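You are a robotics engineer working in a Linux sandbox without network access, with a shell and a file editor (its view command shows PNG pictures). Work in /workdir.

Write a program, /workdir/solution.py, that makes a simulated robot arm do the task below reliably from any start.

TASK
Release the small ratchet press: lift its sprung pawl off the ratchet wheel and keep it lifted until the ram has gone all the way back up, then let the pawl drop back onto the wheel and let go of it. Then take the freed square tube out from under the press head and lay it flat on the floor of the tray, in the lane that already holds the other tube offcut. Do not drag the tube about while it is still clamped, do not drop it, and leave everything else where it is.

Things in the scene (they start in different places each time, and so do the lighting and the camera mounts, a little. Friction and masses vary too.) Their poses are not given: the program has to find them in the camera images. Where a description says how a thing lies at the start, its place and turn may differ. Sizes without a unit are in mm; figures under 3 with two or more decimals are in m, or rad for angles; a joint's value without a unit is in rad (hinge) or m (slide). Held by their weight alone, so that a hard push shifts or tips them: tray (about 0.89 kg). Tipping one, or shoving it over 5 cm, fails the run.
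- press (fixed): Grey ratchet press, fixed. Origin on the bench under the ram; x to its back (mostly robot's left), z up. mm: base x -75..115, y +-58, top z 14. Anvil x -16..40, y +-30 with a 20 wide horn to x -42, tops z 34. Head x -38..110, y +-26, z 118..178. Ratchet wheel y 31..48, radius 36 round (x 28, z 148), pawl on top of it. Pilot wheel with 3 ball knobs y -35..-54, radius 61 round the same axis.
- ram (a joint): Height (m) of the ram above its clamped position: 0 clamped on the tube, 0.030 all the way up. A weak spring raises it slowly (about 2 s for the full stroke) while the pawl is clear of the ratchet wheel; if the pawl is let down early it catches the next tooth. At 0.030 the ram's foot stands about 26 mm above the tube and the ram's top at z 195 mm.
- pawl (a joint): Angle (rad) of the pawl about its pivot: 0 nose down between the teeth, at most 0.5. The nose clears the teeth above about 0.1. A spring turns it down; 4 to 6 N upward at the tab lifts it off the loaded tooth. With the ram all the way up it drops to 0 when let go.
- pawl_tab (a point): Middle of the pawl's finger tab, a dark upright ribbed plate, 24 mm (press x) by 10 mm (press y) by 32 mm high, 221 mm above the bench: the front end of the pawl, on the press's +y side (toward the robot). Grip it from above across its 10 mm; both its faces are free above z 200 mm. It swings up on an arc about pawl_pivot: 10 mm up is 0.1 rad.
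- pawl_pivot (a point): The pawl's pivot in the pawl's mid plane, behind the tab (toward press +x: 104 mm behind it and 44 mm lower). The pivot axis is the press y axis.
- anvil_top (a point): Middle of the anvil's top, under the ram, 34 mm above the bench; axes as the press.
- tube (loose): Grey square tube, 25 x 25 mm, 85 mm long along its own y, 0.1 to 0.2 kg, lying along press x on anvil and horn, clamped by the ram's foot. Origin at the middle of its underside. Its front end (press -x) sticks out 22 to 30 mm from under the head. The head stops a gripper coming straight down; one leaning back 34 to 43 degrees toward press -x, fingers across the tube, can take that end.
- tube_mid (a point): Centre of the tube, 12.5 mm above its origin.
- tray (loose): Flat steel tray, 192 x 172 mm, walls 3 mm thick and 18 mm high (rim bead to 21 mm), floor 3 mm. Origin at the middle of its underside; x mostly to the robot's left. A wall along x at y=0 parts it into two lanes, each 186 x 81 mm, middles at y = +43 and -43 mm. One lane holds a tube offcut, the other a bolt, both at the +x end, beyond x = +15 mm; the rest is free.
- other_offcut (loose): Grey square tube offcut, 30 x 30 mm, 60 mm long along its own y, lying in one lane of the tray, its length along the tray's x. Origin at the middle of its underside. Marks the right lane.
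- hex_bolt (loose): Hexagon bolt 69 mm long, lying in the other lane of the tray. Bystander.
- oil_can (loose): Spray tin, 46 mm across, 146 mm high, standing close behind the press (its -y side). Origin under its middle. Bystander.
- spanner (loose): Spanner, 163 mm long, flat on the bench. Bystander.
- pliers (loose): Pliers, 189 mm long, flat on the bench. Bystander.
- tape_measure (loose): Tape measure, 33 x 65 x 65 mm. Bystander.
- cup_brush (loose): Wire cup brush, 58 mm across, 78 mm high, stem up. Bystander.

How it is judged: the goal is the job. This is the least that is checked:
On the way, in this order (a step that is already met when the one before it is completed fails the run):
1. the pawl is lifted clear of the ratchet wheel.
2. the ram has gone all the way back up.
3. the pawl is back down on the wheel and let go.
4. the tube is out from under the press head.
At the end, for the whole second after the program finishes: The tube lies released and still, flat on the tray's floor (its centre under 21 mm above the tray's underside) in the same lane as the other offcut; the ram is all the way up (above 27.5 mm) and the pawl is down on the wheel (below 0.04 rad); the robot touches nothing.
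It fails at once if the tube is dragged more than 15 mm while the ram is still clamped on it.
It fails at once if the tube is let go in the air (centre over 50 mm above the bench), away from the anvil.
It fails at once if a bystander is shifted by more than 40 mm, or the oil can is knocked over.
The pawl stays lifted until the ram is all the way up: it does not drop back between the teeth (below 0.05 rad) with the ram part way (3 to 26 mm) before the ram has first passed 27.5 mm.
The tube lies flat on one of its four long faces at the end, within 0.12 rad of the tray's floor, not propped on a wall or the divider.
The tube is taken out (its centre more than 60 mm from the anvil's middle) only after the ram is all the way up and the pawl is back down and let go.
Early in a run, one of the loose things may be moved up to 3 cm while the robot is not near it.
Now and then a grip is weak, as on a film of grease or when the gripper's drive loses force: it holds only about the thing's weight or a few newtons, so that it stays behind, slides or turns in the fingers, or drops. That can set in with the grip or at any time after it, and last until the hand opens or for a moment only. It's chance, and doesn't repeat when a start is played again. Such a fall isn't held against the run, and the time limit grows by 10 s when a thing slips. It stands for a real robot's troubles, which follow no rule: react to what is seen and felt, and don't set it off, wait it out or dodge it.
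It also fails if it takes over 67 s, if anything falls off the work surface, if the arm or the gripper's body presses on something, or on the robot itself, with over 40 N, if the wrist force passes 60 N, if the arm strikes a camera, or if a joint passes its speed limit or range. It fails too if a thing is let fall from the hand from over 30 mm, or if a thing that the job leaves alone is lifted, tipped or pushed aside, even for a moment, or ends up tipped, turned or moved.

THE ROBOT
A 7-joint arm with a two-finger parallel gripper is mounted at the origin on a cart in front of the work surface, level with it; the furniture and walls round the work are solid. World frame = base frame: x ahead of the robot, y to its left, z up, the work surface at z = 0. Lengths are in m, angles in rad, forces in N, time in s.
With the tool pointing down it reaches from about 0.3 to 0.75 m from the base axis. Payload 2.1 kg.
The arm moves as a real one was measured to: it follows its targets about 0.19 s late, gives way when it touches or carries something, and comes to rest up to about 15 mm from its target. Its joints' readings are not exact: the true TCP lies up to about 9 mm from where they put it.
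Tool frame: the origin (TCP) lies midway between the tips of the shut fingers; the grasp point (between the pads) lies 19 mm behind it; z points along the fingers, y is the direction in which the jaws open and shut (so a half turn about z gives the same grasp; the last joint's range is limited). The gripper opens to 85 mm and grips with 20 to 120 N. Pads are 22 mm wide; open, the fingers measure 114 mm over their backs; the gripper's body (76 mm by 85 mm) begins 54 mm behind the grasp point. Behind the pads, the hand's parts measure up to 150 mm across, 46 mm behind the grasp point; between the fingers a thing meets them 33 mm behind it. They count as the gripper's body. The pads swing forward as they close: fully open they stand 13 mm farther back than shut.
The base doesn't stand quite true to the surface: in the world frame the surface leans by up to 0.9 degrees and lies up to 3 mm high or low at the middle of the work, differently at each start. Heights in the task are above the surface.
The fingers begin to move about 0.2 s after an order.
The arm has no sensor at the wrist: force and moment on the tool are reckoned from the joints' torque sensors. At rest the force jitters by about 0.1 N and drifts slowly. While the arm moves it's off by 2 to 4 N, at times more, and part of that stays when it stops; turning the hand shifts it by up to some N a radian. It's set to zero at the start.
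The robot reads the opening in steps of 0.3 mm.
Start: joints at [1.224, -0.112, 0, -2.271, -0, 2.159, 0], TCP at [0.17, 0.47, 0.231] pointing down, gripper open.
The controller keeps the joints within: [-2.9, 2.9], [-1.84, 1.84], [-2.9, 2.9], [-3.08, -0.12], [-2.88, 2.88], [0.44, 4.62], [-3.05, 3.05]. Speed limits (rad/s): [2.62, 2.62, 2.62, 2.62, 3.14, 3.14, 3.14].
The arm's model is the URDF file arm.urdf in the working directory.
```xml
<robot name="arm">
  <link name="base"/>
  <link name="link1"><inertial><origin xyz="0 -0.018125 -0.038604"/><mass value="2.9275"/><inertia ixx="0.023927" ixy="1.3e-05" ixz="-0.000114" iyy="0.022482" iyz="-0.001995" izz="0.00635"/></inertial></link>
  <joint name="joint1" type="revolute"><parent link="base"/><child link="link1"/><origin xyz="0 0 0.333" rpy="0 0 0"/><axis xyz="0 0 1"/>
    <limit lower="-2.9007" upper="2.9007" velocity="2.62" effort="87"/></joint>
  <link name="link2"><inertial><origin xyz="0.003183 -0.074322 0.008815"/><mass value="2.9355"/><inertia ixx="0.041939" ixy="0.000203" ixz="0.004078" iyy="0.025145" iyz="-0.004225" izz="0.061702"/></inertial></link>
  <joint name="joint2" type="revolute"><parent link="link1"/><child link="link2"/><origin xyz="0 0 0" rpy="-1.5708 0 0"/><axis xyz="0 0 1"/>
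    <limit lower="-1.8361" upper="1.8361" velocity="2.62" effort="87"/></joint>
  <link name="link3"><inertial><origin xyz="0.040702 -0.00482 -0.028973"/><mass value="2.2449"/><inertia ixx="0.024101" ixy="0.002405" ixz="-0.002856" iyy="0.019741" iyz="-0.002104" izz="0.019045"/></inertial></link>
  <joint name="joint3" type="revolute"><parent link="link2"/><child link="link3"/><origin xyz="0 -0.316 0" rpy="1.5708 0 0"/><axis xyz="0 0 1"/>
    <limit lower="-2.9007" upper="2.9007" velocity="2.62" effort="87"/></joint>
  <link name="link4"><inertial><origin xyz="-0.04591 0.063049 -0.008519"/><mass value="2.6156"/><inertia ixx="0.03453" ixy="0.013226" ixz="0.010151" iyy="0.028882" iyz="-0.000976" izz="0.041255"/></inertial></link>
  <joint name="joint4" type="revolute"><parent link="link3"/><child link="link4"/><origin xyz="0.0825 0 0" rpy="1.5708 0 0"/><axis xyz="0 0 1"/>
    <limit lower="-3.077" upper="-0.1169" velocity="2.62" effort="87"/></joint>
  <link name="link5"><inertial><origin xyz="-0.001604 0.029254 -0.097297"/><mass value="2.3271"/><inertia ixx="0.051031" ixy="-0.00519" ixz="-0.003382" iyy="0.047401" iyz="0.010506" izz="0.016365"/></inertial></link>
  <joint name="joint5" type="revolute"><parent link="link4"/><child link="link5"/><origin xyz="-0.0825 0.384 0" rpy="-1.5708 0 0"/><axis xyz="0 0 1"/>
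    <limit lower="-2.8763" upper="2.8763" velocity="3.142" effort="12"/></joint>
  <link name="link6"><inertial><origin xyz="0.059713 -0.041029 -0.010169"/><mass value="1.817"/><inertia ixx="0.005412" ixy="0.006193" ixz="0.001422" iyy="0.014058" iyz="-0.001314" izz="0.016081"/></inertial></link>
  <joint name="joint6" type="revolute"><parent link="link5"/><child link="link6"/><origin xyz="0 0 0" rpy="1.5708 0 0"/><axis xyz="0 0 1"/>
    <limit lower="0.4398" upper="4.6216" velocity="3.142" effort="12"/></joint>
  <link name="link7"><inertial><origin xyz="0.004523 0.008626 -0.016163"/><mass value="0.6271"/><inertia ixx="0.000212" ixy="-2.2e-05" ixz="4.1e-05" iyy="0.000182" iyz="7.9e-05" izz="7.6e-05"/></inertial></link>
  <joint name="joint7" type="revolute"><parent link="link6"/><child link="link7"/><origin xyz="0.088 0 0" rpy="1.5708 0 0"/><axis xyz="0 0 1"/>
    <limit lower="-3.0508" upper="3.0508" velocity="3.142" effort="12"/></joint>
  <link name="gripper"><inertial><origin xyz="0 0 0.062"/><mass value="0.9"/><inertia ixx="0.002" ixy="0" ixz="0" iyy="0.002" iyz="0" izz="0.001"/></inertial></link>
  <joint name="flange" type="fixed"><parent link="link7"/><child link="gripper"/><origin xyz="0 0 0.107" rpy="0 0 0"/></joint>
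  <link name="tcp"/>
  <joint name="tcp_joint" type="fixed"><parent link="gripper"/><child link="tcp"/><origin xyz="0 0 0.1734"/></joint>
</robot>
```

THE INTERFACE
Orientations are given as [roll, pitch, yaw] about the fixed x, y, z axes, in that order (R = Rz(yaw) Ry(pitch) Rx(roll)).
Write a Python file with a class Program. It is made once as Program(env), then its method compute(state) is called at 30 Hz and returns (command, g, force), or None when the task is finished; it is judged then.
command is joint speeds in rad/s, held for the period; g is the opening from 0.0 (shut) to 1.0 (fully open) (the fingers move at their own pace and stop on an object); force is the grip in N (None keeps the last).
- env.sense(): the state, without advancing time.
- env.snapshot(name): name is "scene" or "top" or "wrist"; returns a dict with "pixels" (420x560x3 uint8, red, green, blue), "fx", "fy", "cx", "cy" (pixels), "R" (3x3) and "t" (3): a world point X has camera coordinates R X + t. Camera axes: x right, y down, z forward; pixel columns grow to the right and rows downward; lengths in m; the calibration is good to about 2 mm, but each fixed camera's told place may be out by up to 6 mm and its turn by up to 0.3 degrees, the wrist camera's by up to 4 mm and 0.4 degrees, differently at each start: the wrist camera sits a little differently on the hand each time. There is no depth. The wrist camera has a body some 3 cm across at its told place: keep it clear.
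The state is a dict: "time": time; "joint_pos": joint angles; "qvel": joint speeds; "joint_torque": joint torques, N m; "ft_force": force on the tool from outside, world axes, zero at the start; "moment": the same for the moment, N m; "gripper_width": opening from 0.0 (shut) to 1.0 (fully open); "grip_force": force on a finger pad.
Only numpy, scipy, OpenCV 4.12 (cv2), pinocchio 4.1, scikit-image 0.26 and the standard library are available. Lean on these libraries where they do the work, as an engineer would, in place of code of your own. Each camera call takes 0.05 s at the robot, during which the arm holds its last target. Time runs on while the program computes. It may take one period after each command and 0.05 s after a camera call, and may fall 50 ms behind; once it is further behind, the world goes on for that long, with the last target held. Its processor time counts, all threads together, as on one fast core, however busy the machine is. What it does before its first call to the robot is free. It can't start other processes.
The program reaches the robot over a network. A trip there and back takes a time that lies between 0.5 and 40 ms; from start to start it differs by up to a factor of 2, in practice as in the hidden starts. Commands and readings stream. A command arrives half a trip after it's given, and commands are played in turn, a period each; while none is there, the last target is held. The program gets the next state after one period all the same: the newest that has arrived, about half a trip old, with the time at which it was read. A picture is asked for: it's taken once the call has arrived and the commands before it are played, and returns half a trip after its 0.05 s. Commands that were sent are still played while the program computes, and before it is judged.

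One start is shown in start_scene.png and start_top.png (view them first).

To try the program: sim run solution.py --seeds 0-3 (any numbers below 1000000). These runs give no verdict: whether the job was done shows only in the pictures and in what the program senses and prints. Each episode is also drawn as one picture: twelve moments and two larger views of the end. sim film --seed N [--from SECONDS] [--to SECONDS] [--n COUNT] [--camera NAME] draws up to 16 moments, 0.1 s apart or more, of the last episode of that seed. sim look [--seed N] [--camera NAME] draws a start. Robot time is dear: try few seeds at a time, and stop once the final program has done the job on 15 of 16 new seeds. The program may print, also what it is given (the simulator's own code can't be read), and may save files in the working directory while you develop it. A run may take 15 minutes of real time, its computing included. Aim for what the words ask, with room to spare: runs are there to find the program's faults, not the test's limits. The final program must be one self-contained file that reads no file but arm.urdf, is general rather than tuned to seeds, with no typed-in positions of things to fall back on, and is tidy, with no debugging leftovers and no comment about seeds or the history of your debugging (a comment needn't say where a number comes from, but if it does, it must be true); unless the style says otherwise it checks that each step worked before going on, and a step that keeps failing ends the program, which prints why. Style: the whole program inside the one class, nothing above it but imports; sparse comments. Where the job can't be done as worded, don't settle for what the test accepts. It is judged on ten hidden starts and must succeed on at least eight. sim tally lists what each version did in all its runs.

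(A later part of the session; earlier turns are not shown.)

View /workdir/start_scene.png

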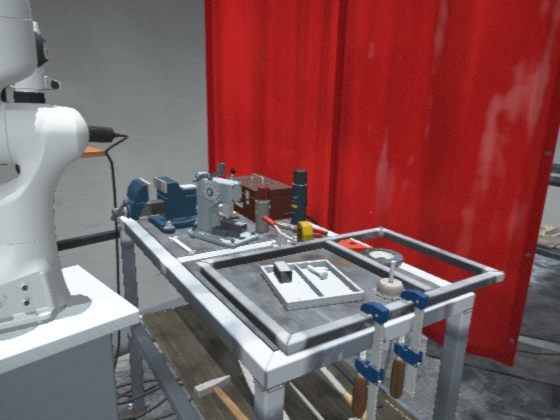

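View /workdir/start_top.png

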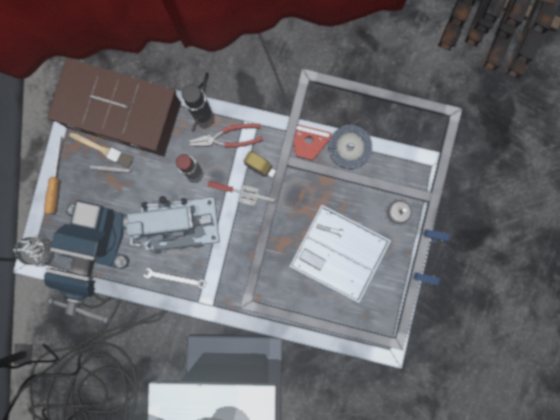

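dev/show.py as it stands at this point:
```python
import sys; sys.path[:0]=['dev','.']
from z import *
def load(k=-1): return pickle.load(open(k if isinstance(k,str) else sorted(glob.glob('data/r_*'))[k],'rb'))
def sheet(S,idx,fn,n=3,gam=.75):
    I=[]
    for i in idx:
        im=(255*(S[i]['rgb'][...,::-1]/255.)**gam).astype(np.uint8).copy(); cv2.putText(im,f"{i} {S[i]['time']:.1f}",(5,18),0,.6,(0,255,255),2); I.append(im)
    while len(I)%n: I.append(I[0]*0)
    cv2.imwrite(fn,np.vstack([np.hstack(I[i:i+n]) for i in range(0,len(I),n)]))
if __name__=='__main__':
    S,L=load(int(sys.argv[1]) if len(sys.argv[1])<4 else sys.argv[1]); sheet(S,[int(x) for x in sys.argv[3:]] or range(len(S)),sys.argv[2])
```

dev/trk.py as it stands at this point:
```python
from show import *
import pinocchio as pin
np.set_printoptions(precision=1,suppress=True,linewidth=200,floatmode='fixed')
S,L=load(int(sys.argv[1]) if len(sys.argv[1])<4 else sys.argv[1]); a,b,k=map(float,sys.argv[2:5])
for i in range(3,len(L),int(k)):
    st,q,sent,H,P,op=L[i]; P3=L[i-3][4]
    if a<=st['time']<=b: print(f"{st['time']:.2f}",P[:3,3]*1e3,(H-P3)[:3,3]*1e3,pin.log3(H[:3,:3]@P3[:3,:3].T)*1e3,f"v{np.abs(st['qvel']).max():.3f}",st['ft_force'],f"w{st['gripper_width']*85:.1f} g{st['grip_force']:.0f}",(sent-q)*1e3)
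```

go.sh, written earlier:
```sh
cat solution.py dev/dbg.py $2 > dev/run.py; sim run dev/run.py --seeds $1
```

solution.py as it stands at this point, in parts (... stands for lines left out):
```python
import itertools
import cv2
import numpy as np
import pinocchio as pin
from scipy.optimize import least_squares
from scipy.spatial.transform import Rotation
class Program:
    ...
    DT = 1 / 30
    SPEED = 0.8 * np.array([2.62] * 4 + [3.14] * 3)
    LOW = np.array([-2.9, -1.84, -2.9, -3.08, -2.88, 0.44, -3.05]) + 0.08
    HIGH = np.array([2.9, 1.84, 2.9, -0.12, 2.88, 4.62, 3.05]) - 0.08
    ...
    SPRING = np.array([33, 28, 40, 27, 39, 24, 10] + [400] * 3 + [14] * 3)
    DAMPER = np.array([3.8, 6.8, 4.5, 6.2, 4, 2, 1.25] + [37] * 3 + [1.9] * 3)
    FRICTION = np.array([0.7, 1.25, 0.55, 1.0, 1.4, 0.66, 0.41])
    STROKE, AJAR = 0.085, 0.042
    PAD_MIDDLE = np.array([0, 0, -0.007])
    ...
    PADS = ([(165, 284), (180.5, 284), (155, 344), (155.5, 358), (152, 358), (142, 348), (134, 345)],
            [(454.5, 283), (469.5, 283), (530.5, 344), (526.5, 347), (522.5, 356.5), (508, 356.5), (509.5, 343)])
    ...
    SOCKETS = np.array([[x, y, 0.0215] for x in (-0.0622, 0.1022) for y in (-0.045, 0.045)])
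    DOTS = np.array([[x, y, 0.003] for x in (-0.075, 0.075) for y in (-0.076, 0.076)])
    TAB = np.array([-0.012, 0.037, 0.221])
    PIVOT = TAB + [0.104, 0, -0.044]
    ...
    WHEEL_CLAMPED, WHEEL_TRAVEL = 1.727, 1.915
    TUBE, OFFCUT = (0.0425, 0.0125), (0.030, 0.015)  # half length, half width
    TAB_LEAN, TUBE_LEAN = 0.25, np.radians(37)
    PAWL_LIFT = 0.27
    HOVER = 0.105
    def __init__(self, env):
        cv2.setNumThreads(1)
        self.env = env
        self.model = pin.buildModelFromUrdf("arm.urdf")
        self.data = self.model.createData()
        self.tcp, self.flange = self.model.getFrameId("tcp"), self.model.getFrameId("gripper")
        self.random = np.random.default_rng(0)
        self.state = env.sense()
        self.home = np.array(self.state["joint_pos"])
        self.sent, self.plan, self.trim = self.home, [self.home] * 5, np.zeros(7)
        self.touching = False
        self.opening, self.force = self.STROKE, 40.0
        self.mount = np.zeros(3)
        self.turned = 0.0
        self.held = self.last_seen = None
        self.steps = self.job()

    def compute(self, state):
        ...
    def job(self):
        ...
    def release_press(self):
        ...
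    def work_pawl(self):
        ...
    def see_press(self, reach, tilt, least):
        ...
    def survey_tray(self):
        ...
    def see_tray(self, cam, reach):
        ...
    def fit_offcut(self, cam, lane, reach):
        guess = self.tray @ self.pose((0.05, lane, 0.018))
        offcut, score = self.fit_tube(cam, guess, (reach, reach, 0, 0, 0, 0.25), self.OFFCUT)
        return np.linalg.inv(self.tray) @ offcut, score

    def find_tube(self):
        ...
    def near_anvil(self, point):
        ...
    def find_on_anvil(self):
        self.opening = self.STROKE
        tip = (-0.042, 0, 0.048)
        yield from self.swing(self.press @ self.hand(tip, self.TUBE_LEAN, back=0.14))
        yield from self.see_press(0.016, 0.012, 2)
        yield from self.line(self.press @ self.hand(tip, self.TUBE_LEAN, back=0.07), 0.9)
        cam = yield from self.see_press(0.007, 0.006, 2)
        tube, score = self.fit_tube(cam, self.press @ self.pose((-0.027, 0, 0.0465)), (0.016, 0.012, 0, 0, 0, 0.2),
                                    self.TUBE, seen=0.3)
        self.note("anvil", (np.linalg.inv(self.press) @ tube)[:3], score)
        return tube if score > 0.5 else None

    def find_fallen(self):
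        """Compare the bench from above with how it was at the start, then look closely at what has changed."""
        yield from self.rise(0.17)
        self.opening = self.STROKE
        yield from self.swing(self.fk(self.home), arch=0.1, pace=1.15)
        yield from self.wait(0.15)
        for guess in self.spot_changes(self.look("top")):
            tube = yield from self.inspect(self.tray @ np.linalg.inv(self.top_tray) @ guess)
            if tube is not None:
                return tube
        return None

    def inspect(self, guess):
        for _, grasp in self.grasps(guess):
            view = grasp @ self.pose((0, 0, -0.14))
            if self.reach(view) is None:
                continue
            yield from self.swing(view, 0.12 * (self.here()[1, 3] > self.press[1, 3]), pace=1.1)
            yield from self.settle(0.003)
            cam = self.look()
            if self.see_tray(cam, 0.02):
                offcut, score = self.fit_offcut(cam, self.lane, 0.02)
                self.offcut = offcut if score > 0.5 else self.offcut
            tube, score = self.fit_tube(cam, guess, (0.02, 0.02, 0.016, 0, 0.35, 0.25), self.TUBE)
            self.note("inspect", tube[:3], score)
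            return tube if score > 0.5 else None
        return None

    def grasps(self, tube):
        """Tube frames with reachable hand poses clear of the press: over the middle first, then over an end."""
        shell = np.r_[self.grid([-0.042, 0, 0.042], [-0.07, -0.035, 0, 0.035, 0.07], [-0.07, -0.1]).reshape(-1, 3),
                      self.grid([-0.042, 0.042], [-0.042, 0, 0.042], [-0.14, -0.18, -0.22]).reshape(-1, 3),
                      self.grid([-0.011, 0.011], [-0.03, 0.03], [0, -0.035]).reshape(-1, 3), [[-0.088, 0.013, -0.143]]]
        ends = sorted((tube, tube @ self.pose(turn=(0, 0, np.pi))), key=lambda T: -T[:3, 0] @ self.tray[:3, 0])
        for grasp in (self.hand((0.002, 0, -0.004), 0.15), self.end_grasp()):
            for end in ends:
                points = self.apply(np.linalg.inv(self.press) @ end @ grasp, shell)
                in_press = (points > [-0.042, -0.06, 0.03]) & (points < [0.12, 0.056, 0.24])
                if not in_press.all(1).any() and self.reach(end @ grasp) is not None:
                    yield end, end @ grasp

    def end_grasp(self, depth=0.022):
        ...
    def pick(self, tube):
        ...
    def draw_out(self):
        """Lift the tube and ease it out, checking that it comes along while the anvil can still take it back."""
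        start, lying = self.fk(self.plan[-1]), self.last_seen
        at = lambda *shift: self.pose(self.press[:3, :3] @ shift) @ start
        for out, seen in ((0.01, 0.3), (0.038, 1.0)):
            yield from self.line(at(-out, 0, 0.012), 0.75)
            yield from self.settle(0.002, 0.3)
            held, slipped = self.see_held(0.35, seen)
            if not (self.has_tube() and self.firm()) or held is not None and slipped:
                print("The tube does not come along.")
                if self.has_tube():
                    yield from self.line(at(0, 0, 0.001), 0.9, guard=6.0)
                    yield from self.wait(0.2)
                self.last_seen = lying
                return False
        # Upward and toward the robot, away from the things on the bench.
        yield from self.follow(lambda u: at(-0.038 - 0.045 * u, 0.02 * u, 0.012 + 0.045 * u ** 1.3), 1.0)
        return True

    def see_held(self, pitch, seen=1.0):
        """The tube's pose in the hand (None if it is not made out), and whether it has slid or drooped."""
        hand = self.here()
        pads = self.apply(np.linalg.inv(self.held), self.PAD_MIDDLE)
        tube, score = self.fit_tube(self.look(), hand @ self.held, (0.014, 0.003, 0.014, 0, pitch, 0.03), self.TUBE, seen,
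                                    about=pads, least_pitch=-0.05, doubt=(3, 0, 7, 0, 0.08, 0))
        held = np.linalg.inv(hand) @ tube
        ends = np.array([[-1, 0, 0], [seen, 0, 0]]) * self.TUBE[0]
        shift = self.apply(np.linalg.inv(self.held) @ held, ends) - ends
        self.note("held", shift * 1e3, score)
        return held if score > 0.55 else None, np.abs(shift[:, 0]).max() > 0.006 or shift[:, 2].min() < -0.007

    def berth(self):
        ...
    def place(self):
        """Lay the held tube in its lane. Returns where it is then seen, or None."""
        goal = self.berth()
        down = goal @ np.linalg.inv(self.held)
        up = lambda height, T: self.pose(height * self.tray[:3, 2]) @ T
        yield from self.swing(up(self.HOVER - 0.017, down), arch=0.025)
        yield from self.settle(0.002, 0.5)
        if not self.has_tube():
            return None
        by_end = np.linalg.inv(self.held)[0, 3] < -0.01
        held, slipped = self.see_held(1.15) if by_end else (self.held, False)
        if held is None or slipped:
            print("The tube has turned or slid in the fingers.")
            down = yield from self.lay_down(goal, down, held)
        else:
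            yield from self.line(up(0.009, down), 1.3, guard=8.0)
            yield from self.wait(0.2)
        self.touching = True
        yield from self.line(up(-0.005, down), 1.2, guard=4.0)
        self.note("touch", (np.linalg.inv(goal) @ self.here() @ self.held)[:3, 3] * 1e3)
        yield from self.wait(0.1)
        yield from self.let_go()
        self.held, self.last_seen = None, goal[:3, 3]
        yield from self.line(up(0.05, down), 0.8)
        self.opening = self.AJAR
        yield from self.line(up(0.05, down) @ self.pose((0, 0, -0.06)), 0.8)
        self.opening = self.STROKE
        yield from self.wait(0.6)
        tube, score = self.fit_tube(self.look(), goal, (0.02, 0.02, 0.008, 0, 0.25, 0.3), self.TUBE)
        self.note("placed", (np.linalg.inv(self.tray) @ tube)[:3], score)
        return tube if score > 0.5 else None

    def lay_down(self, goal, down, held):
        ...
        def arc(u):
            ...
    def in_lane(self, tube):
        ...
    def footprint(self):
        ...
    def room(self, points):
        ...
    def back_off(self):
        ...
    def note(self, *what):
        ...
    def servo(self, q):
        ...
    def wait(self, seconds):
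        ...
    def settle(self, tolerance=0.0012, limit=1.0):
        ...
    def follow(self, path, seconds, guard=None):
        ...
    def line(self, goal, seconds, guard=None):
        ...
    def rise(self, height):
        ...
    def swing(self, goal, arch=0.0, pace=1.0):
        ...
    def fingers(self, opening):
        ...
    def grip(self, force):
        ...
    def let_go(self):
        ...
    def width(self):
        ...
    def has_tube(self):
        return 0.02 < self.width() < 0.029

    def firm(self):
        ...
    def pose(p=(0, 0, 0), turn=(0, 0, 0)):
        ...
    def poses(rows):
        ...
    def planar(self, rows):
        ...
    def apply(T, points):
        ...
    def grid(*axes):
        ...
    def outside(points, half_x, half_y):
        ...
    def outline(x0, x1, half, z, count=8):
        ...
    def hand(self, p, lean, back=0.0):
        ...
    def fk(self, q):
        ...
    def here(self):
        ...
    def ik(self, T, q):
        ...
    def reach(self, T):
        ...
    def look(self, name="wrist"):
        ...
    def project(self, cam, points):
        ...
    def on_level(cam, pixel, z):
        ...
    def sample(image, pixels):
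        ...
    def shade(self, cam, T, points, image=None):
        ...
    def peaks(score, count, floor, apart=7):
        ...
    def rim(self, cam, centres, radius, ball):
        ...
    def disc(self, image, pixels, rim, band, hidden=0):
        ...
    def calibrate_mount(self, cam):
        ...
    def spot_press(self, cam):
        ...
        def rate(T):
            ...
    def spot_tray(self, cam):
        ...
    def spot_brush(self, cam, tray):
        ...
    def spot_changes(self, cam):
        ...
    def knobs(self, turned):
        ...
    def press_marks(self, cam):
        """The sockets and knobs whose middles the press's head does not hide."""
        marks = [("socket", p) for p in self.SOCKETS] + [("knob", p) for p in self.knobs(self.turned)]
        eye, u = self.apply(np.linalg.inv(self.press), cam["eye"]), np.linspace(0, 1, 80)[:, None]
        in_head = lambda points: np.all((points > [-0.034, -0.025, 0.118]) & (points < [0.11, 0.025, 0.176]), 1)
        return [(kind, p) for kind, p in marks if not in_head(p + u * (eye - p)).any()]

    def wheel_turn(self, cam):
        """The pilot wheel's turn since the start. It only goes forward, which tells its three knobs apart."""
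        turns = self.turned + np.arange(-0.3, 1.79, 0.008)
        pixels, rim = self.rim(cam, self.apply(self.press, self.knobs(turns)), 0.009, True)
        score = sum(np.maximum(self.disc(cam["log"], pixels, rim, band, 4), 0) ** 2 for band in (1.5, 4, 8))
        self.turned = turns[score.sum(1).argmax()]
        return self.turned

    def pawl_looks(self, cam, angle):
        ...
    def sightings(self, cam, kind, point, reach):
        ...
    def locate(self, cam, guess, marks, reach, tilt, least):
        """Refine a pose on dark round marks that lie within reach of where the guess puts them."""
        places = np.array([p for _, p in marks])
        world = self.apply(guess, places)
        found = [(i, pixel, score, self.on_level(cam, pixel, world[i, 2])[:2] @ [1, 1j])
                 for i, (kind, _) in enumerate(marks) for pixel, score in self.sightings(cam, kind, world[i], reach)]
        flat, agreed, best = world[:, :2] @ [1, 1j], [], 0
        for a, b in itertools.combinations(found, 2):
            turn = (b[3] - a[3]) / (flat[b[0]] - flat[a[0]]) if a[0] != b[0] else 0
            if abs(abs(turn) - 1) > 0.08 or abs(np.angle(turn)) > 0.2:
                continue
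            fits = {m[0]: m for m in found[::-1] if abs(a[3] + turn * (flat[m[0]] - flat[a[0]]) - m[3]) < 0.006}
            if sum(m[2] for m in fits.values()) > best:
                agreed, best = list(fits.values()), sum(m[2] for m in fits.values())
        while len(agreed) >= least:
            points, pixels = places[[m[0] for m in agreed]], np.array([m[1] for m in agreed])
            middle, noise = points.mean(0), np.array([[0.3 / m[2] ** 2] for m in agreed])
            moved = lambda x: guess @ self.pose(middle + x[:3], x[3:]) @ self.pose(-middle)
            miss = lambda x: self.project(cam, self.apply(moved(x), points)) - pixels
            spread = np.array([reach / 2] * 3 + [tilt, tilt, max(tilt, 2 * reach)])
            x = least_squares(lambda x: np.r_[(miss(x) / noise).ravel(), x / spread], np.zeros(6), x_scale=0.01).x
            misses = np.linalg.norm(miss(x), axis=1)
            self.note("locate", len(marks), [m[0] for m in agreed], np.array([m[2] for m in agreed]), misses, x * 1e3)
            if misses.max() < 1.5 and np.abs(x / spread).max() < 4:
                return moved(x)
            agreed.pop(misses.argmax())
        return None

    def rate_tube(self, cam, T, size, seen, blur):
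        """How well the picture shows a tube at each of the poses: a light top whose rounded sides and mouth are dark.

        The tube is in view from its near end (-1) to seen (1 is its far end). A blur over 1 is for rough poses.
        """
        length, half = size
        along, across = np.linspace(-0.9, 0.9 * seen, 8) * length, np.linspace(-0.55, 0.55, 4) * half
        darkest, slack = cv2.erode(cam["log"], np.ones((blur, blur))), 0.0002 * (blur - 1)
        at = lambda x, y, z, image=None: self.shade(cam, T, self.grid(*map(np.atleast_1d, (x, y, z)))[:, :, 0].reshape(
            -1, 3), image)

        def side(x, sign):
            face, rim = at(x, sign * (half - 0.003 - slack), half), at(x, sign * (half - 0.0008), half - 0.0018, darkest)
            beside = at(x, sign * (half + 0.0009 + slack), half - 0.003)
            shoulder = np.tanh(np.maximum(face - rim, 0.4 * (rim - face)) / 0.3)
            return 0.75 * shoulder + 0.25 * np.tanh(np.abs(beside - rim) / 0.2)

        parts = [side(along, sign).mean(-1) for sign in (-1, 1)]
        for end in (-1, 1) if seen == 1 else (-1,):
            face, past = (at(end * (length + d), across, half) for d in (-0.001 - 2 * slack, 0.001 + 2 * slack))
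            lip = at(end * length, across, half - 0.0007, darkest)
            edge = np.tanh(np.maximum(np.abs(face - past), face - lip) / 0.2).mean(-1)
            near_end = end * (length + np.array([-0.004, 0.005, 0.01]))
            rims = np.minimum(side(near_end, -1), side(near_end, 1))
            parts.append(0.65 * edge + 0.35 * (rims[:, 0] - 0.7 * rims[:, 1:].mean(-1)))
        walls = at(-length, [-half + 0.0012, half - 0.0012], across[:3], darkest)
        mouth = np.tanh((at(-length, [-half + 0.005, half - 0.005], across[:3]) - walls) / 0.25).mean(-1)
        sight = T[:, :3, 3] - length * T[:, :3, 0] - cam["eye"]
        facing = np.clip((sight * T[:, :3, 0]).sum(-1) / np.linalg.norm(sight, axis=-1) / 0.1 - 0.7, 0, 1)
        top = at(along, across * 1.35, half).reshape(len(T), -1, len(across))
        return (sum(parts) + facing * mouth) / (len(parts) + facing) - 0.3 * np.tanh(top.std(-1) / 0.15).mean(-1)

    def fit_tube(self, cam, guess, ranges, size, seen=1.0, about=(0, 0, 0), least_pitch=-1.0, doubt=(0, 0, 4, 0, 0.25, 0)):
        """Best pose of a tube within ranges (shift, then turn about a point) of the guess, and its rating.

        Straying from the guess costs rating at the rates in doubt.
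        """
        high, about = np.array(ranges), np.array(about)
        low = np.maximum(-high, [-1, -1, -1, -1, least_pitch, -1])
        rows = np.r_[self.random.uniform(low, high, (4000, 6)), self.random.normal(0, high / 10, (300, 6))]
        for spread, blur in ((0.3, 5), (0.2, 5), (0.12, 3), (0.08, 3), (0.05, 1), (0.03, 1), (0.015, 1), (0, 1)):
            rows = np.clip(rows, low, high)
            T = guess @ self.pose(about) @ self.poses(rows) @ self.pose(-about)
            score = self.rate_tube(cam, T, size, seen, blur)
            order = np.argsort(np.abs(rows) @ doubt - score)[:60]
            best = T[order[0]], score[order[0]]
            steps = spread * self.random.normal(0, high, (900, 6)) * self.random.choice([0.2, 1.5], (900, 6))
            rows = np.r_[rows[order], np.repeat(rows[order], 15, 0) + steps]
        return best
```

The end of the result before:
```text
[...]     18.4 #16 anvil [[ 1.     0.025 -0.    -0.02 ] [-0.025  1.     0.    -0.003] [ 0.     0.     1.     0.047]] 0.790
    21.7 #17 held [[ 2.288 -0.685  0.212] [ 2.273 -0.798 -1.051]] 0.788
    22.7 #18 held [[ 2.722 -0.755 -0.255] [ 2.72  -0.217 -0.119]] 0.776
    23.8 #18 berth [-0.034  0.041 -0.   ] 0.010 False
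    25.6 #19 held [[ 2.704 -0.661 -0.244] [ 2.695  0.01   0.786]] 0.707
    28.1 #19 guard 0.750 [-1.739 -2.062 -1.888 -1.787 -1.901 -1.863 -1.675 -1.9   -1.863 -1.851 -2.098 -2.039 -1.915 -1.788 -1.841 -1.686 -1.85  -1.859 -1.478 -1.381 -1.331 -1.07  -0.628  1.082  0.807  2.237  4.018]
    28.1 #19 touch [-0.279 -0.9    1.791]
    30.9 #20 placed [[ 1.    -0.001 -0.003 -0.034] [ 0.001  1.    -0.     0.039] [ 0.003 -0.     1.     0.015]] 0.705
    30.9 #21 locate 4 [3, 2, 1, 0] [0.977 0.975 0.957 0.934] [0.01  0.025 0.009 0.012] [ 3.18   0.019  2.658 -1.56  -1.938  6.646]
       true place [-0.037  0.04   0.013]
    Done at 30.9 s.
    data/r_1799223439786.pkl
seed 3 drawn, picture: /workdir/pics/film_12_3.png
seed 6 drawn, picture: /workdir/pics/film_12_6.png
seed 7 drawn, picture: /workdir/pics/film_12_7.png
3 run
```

```bash
cd /workdir; python3 - <<'E'
exec(open('dev/ed.py').read())
between("        in_head = lambda","    def wheel_turn",'''        off_head = lambda p: np.abs(p + u * (eye - p) - [0.038, 0, 0.147]) - [0.072, 0.025, 0.029]
        return [(kind, p) for kind, p in marks if off_head(p).max(1).min() > (0.006 if kind == "socket" else 0)]

''')
rep('''"""The sockets and knobs whose middles the press's head does not hide."""''','''"""The sockets and knobs that the press's head does not hide."""''')
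between("        while len(agreed) >= least:","    def rate_tube",'''        spread = np.array([reach / 2] * 3 + [tilt, tilt, max(tilt, 2 * reach)])

        def solve(chosen):
            points, pixels = places[[m[0] for m in chosen]], np.array([m[1] for m in chosen])
            middle, noise = points.mean(0), np.array([[0.3 / m[2] ** 2] for m in chosen])
            moved = lambda x: guess @ self.pose(middle + x[:3], x[3:]) @ self.pose(-middle)
            miss = lambda x: (self.project(cam, self.apply(moved(x), points)) - pixels) / noise
            fit = least_squares(lambda x: np.r_[miss(x).ravel(), x / spread], np.zeros(6), x_scale=0.01)
            self.note("locate", len(marks), [m[0] for m in chosen], np.array([m[2] for m in chosen]), fit.cost, fit.x * 1e3)
            return fit.cost, moved(fit.x)

        # A mark that does not fit the others is left out.
        for count in range(len(agreed), least - 1, -1):
            cost, found = min(map(solve, itertools.combinations(agreed, count)), key=lambda fit: fit[0])
            if cost < 8:
                return found
        return None

''')
rep("or shift[:, 2].min() < -0.007","or (seen == 1 and shift[1, 2] < -0.007)")
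rep("or held is not None and slipped:\n","or (held is not None and slipped and self.put_back < 3):\n                self.put_back += 1\n")
rep("        self.turned = 0.0\n","        self.turned, self.put_back = 0.0, 0\n")
rep("self.put_back < 3","self.put_back < 2")
save()
E
cat > dev/e_turn.py <<'E'
    def see_held(s,*a,**k): return Base.see_held(s,*a,**k)
    def settle(s,*a,**k):
        yield from Base.settle(s,*a,**k)
        if s.held is not None and s.here()[1,3]<-.2 and not hasattr(s,'did'):
            s.did=1; w=0.0240
            while w<0.027:
                s.opening=w; yield from s.wait(.3)
                held,sl=s.see_held(1.15); print('ease',w,s.width(),s.state['grip_force'])
                if held is None or sl: break
                w+=0.00015
            yield from s.wait(EXTRA)
            s.opening=0; yield from s.wait(.6)
E
(echo; cat dev/e_turn.py; echo "EXTRA=0.0") > dev/e1.py; bash dev/go.sh 8 dev/e1.py
```

```text
seed 8: ran (37.73 s, 1.2 s of it while the program computed)
  peaks (forces smoothed over 0.04 s; joint_speed as a share of its limit): {'wrist_N': 5.67, 'joint_speed': 0.61}
  printed:
    0.0 #0 press 2.014
    0.0 #0 tray 0.921
    2.7 #2 locate 6 [5, 4, 3, 1, 0] [0.965 0.997 0.998 0.913 0.923] 0.870 [ -9.584  -3.04   -0.052 -10.81   25.398  -1.213]
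    4.2 #3 locate 5 [4, 2, 1, 0] [0.874 0.999 0.88  0.96 ] 4.468 [ 2.189 -2.545  4.238 -1.507 -3.137  3.18 ]
    9.1 #11 turns [0.852 1.184 1.428 1.664 1.884 1.952 1.956 1.944] 63.912
    12.3 #12 pawl 0.010 1.916 0.967 True
    12.3 #13 tray 0.932
    12.3 #13 brush 0.898
    14.6 #14 locate 4 [3, 2, 1, 0] [0.988 0.985 0.989 0.989] 1.815 [-10.048   1.231  -1.239  -7.195  26.01   -0.747]
    14.6 #14 offcut [0.052 0.041 0.018] 0.690 0.311 brush [-0.128 -0.109  0.02 ]
    16.8 #15 locate 5 [4, 1, 0] [0.998 0.921 0.94 ] 0.538 [ 0.036  6.207 -4.601 -3.048  2.192 -1.954]
    17.9 #16 locate 5 [4, 1, 0] [0.999 0.908 0.943] 0.211 [ 1.81  -0.478  0.958 -0.244  0.262  3.161]
    17.9 #16 anvil [[ 1.     0.013  0.    -0.023] [-0.013  1.     0.     0.   ] [ 0.     0.     1.     0.046]] 0.766
    21.4 #17 held [[ 0.227 -0.75   0.028] [ 0.227 -0.697 -0.075]] 0.823
    22.4 #18 held [[ 0.81  -0.634  0.028] [ 0.81  -0.951  0.056]] 0.796
    23.5 #18 berth [-0.032  0.041 -0.   ] 0.010 0.078
    25.5 #19 held [[ 0.974 -0.949 -0.302] [ 0.968 -1.068 -1.219]] 0.707
    ease 0.024 0.02420509367681499 30.055963397026062
    25.9 #20 held [[ 0.518 -1.003 -0.053] [ 0.517 -0.813 -0.469]] 0.707
    ease 0.02415 0.02420509367681499 24.916117787361145
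    26.4 #21 held [[ 0.454 -1.027 -0.98 ] [ 0.45  -0.905 -0.106]] 0.708
    ease 0.024300000000000002 0.024496721311475414 19.81227457523346
    26.8 #22 held [[ 0.897 -0.902 -0.71 ] [ 0.855 -0.611  1.922]] 0.709
    ease 0.024450000000000003 0.024496721311475414 14.693782925605774
    27.2 #23 held [[ 0.373 -0.847  0.145] [ 0.372 -0.876 -0.297]] 0.705
    ease 0.024600000000000004 0.024496721311475414 9.56090435385704
    27.6 #24 held [[ 0.433 -1.002 -0.193] [ 0.432 -0.763 -0.26 ]] 0.707
    ease 0.024750000000000005 0.02478834894613583 4.429107829928398
    28.1 #25 held [[ -3.676  -1.663   3.683] [-17.226  -0.605 -42.348]] 0.622
    ease 0.024900000000000005 0.02478834894613583 0.0
    28.21 weak=True w=24.8 f=0
    33.1 #26 changes [(array([ 0.429, -0.34 ,  0.013]), np.float32(0.8127053))]
    36.1 #27 locate 4 [3, 2, 1, 0] [0.989 0.987 0.976 0.986] 0.841 [ 3.863 -3.255  5.972  2.313  0.308 11.604]
    36.1 #27 inspect [[ 0.089 -0.996  0.004  0.43 ] [ 0.994  0.089  0.06  -0.349] [-0.06  -0.001  0.998  0.015]] 0.658
    36.1 #28 locate 4 [3, 2, 1, 0] [0.989 0.988 0.975 0.989] 0.548 [ 0.004  0.016 -0.083 -0.916 -1.06   0.25 ]
       true place [-0.049  0.041  0.009]
    36.1 #29 locate 4 [3, 2, 1, 0] [0.989 0.988 0.978 0.988] 0.545 [ 0.06  -0.017  0.002  0.625  1.292  0.081]
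       true place [-0.049  0.041  0.009]
    Done at 36.1 s.
    data/r_1799223672398.pkl
seed 8 drawn, picture: /workdir/pics/film_13_8.png
1 run
```

```bash
cd /workdir; python3 dev/show.py -1 m.png 25 26 27;  python3 dev/trk.py -1 27.6 29.5 2 | cut -c1-100
```

View /workdir/m.png

```text
27.63 [ 424.8 -350.2  105.4] [-0.3  0.1  0.0] [0.2 0.3 0.3] v0.001 [ 4.1  5.2 -0.1] w24.8 g4 [-10.0 
27.82 [ 424.8 -350.2  105.4] [-0.2  0.1  0.1] [0.2 0.3 0.4] v0.003 [ 4.3  5.2 -0.1] w24.8 g4 [-9.5 1
27.89 [ 424.8 -350.2  105.4] [-0.2  0.1  0.1] [0.2 0.3 0.4] v0.001 [ 4.0  5.2 -0.0] w24.8 g4 [-9.3 1
27.96 [ 424.8 -350.2  105.4] [-0.2  0.1  0.1] [0.2 0.3 0.4] v0.001 [ 4.0  5.1 -0.0] w24.8 g4 [-9.1 1
28.02 [ 424.8 -350.2  105.4] [-0.1  0.1  0.2] [ 0.2 -0.2  0.1] v0.017 [4.0 5.1 1.6] w24.8 g0 [-9.2 1
28.21 [ 424.8 -350.2  105.4] [ 0.9 -0.7  1.0] [-1.2 -2.2 -0.4] v0.001 [3.7 5.1 1.6] w24.8 g0 [-8.8  
28.27 [ 424.8 -350.2  105.4] [ 0.9 -0.7  1.0] [-1.2 -2.2 -0.4] v0.001 [3.7 5.3 1.5] w24.8 g0 [-8.6  
28.34 [ 424.8 -350.2  105.4] [ 0.9 -0.7  1.0] [-1.2 -2.2 -0.4] v0.001 [3.6 5.0 1.6] w24.8 g0 [-8.5  
28.41 [ 424.8 -350.2  105.4] [ 0.9 -0.7  1.0] [-1.2 -2.2 -0.4] v0.001 [3.5 5.2 1.5] w22.5 g0 [-8.5  
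28.48 [ 424.8 -350.2  105.4] [ 0.9 -0.7  1.0] [-1.2 -2.2 -0.4] v0.001 [3.7 4.8 1.6] w12.8 g0 [-8.3  
28.54 [ 424.8 -350.2  105.4] [ 0.9 -0.7  1.0] [-1.2 -2.2 -0.4] v0.001 [3.5 5.1 1.5] w2.9 g0 [-8.1  4
28.61 [ 424.8 -350.2  105.4] [ 0.9 -0.7  1.0] [-1.1 -2.2 -0.4] v0.003 [3.4 5.0 1.7] w0.0 g0 [-8.0  3
28.68 [ 424.8 -350.2  105.4] [ 0.8 -0.6  0.8] [-0.9 -2.0 -0.4] v0.005 [3.4 5.2 1.9] w0.0 g0 [-7.8 -0
28.74 [ 424.8 -350.2  105.4] [ 0.8 -0.6  0.6] [-0.6 -1.7 -0.4] v0.006 [3.4 5.0 1.6] w0.0 g0 [-7.6 -4
28.81 [ 424.8 -350.2  105.4] [ 0.7 -0.5  0.4] [-0.3 -1.5 -0.4] v0.006 [3.4 4.9 1.5] w0.0 g0 [-7.4 -5
28.88 [ 424.8 -350.2  105.4] [ 0.6 -0.3  0.3] [ 0.0 -1.3 -0.4] v0.005 [3.3 5.0 1.7] w0.0 g0 [-7.4 -5
28.94 [ 424.8 -350.2  105.4] [ 0.5 -0.2  0.2] [ 0.3 -1.0 -0.4] v0.006 [3.5 5.0 1.6] w0.0 g0 [-7.1 -5
29.01 [ 424.8 -350.2  105.4] [ 0.4 -0.0  0.1] [ 0.6 -0.8 -0.4] v0.005 [3.5 4.9 1.7] w2.3 g0 [-7.0 -4
29.07 [ 424.8 -350.2  105.4] [0.3 0.0 0.0] [ 0.8 -0.7 -0.4] v0.001 [3.4 4.9 1.6] w12.0 g0 [-6.9 -4.3
29.14 [ 424.8 -350.2  105.4] [0.3 0.0 0.0] [ 0.8 -0.7 -0.4] v0.001 [3.6 4.7 1.6] w21.9 g0 [-6.6 -4.5
29.21 [ 424.8 -350.2  105.4] [0.3 0.0 0.0] [ 0.8 -0.7 -0.4] v0.001 [3.5 4.8 1.7] w31.8 g0 [-6.6 -4.8
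29.27 [ 424.8 -350.2  105.4] [0.3 0.1 0.0] [ 0.8 -0.7 -0.4] v0.001 [3.4 4.7 1.5] w41.1 g0 [-6.5 -5.0
29.34 [ 424.8 -350.2  105.4] [0.3 0.1 0.0] [ 0.8 -0.7 -0.4] v0.001 [3.4 4.8 1.8] w42.0 g0 [-6.4 -5.3
29.41 [ 424.8 -350.2  105.4] [0.3 0.0 0.0] [ 0.8 -0.7 -0.4] v0.001 [3.6 4.9 1.6] w42.0 g0 [-6.2 -5.6
29.48 [ 424.8 -350.2  105.5] [0.3 0.0 0.0] [ 0.8 -0.7 -0.4] v0.001 [3.2 4.7 1.6] w42.0 g0 [-7.8 -5.3
```

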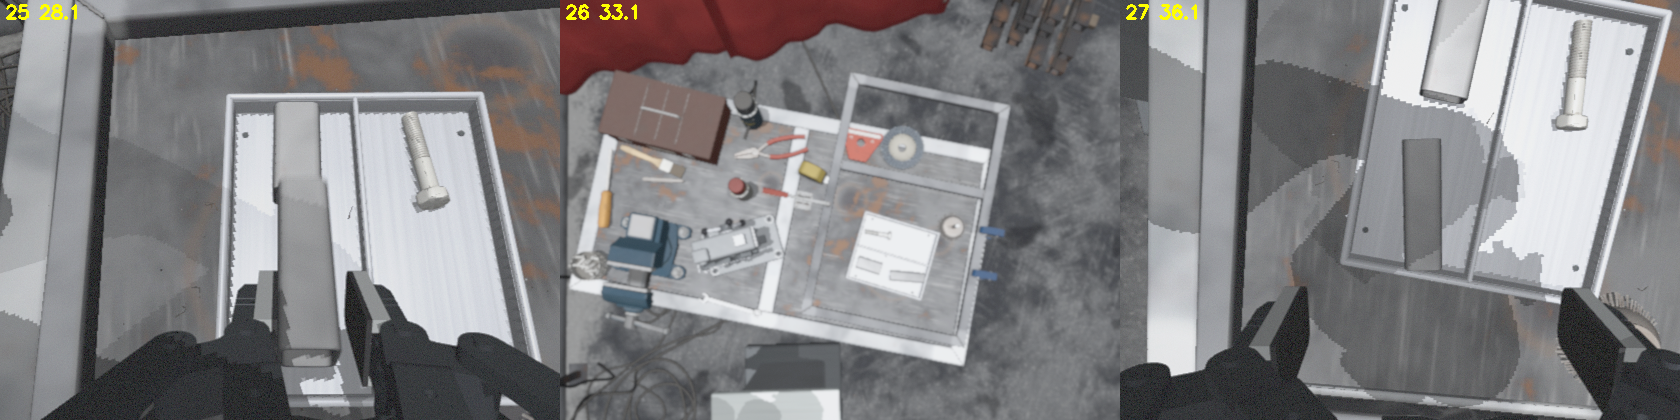

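```bash
cd /workdir; python3 - <<'E'
exec(open('dev/ed.py').read())
between("    def inspect","    def grasps",'''    def inspect(self, guess):
        """A fallen tube's pose from two views side by side; guess is in the tray's frame."""
        for _, grasp in self.grasps(self.tray @ guess):
            views = [grasp @ self.pose((0, aside, -0.14)) for aside in (-0.04, 0.04)]
            if any(self.reach(view) is None for view in views):
                continue
            cams = []
            for view in views:
                yield from self.swing(view, 0.12 * (self.here()[1, 3] > self.press[1, 3] + 0.1), pace=1.1)
                yield from self.settle(0.003)
                cams.append(self.look())
            for cam in cams:
                if self.see_tray(cam, 0.02):
                    offcut, score = self.fit_offcut(cam, self.lane, 0.02)
                    self.offcut = offcut if score > 0.5 else self.offcut
                    break
            tube, score = self.fit_tube(cams, self.tray @ guess @ self.pose((0, 0, 0.008)), (0.02, 0.02, 0.018, 0, 0.45, 0.25),
                                        self.TUBE, doubt=(0, 0, 0, 0, 0.05, 0))
            self.note("inspect", (np.linalg.inv(self.tray) @ tube)[:3], score)
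            return tube if score > 0.42 else None
        return None

''')
rep("self.inspect(self.tray @ np.linalg.inv(self.top_tray) @ guess)","self.inspect(np.linalg.inv(self.top_tray) @ guess)")
rep("def fit_tube(self, cam,","def fit_tube(self, cams,")
rep("score = self.rate_tube(cam, T, size, seen, blur)","score = np.mean([self.rate_tube(cam, T, size, seen, blur) for cam in cams], 0)")
rep("self.fit_tube(cam, guess, (reach","self.fit_tube([cam], guess, (reach")
rep("self.fit_tube(cam, self.press","self.fit_tube([cam], self.press")
s=s.replace("self.fit_tube(self.look(),","self.fit_tube([self.look()],")
rep("0.02 < self.width() < 0.029","0.02 < self.width() < 0.0256")
save()
E
cat > dev/e_turn.py <<'E'
    def settle(s,*a,**k):
        yield from Base.settle(s,*a,**k)
        if s.held is not None and s.here()[1,3]<-.2 and not hasattr(s,'did'):
            s.did=1; w=0.02472
            while w<0.0249:
                s.opening=w; yield from s.wait(.3)
                held,sl=s.see_held(1.15); print('ease',w,s.width(),s.state['grip_force'])
                if (held is None or sl and not EXTRA): break
                w+=0.000015*(not sl or s.state['grip_force']>1.8)+1e-6
            s.opening=0; yield from s.wait(.6)
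E
(echo; cat dev/e_turn.py; echo "EXTRA=0") > dev/e1.py; (echo; cat dev/e_turn.py; echo "EXTRA=1") > dev/e2.py;  bash dev/go.sh 9 dev/e1.py | grep -v locate; bash dev/go.sh 10 dev/e2.py | grep -v locate
```

```text
seed 9: ran (13.94 s, 0.17 s of it while the program computed)
  peaks (forces smoothed over 0.04 s; joint_speed as a share of its limit): {'wrist_N': 6.55, 'joint_speed': 0.45}
  printed:
    0.0 #0 press 2.051
    0.0 #0 tray 0.823
    9.2 #11 turns [0.844 1.176 1.42  1.664 1.876 1.944 1.94  1.944] 64.262
    12.4 #12 pawl 0.010 1.916 0.981 True
    12.4 #13 tray 0.827
    12.4 #13 brush 0.920
    Stopped at 12.4 s: the arm cannot reach [ 0.465 -0.514  0.185].
    data/r_1799223806268.pkl
seed 9 drawn, picture: /workdir/pics/film_14_9.png
1 run
seed 10: ran (13.79 s, 0.16 s of it while the program computed)
  peaks (forces smoothed over 0.04 s; joint_speed as a share of its limit): {'wrist_N': 7.72, 'joint_speed': 0.46}
  printed:
    0.0 #0 press 1.724
    0.0 #0 tray 0.831
    9.1 #11 turns [0.844 1.128 1.38  1.632 1.828 1.928 1.924 1.928] 64.819
    12.3 #12 pawl -0.000 1.924 0.990 True
    12.3 #13 tray 0.852
    12.3 #13 brush 0.871
    Stopped at 12.3 s: the arm cannot reach [ 0.498 -0.451  0.185].
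    data/r_1799223885190.pkl
seed 10 drawn, picture: /workdir/pics/film_15_10.png
1 run
```

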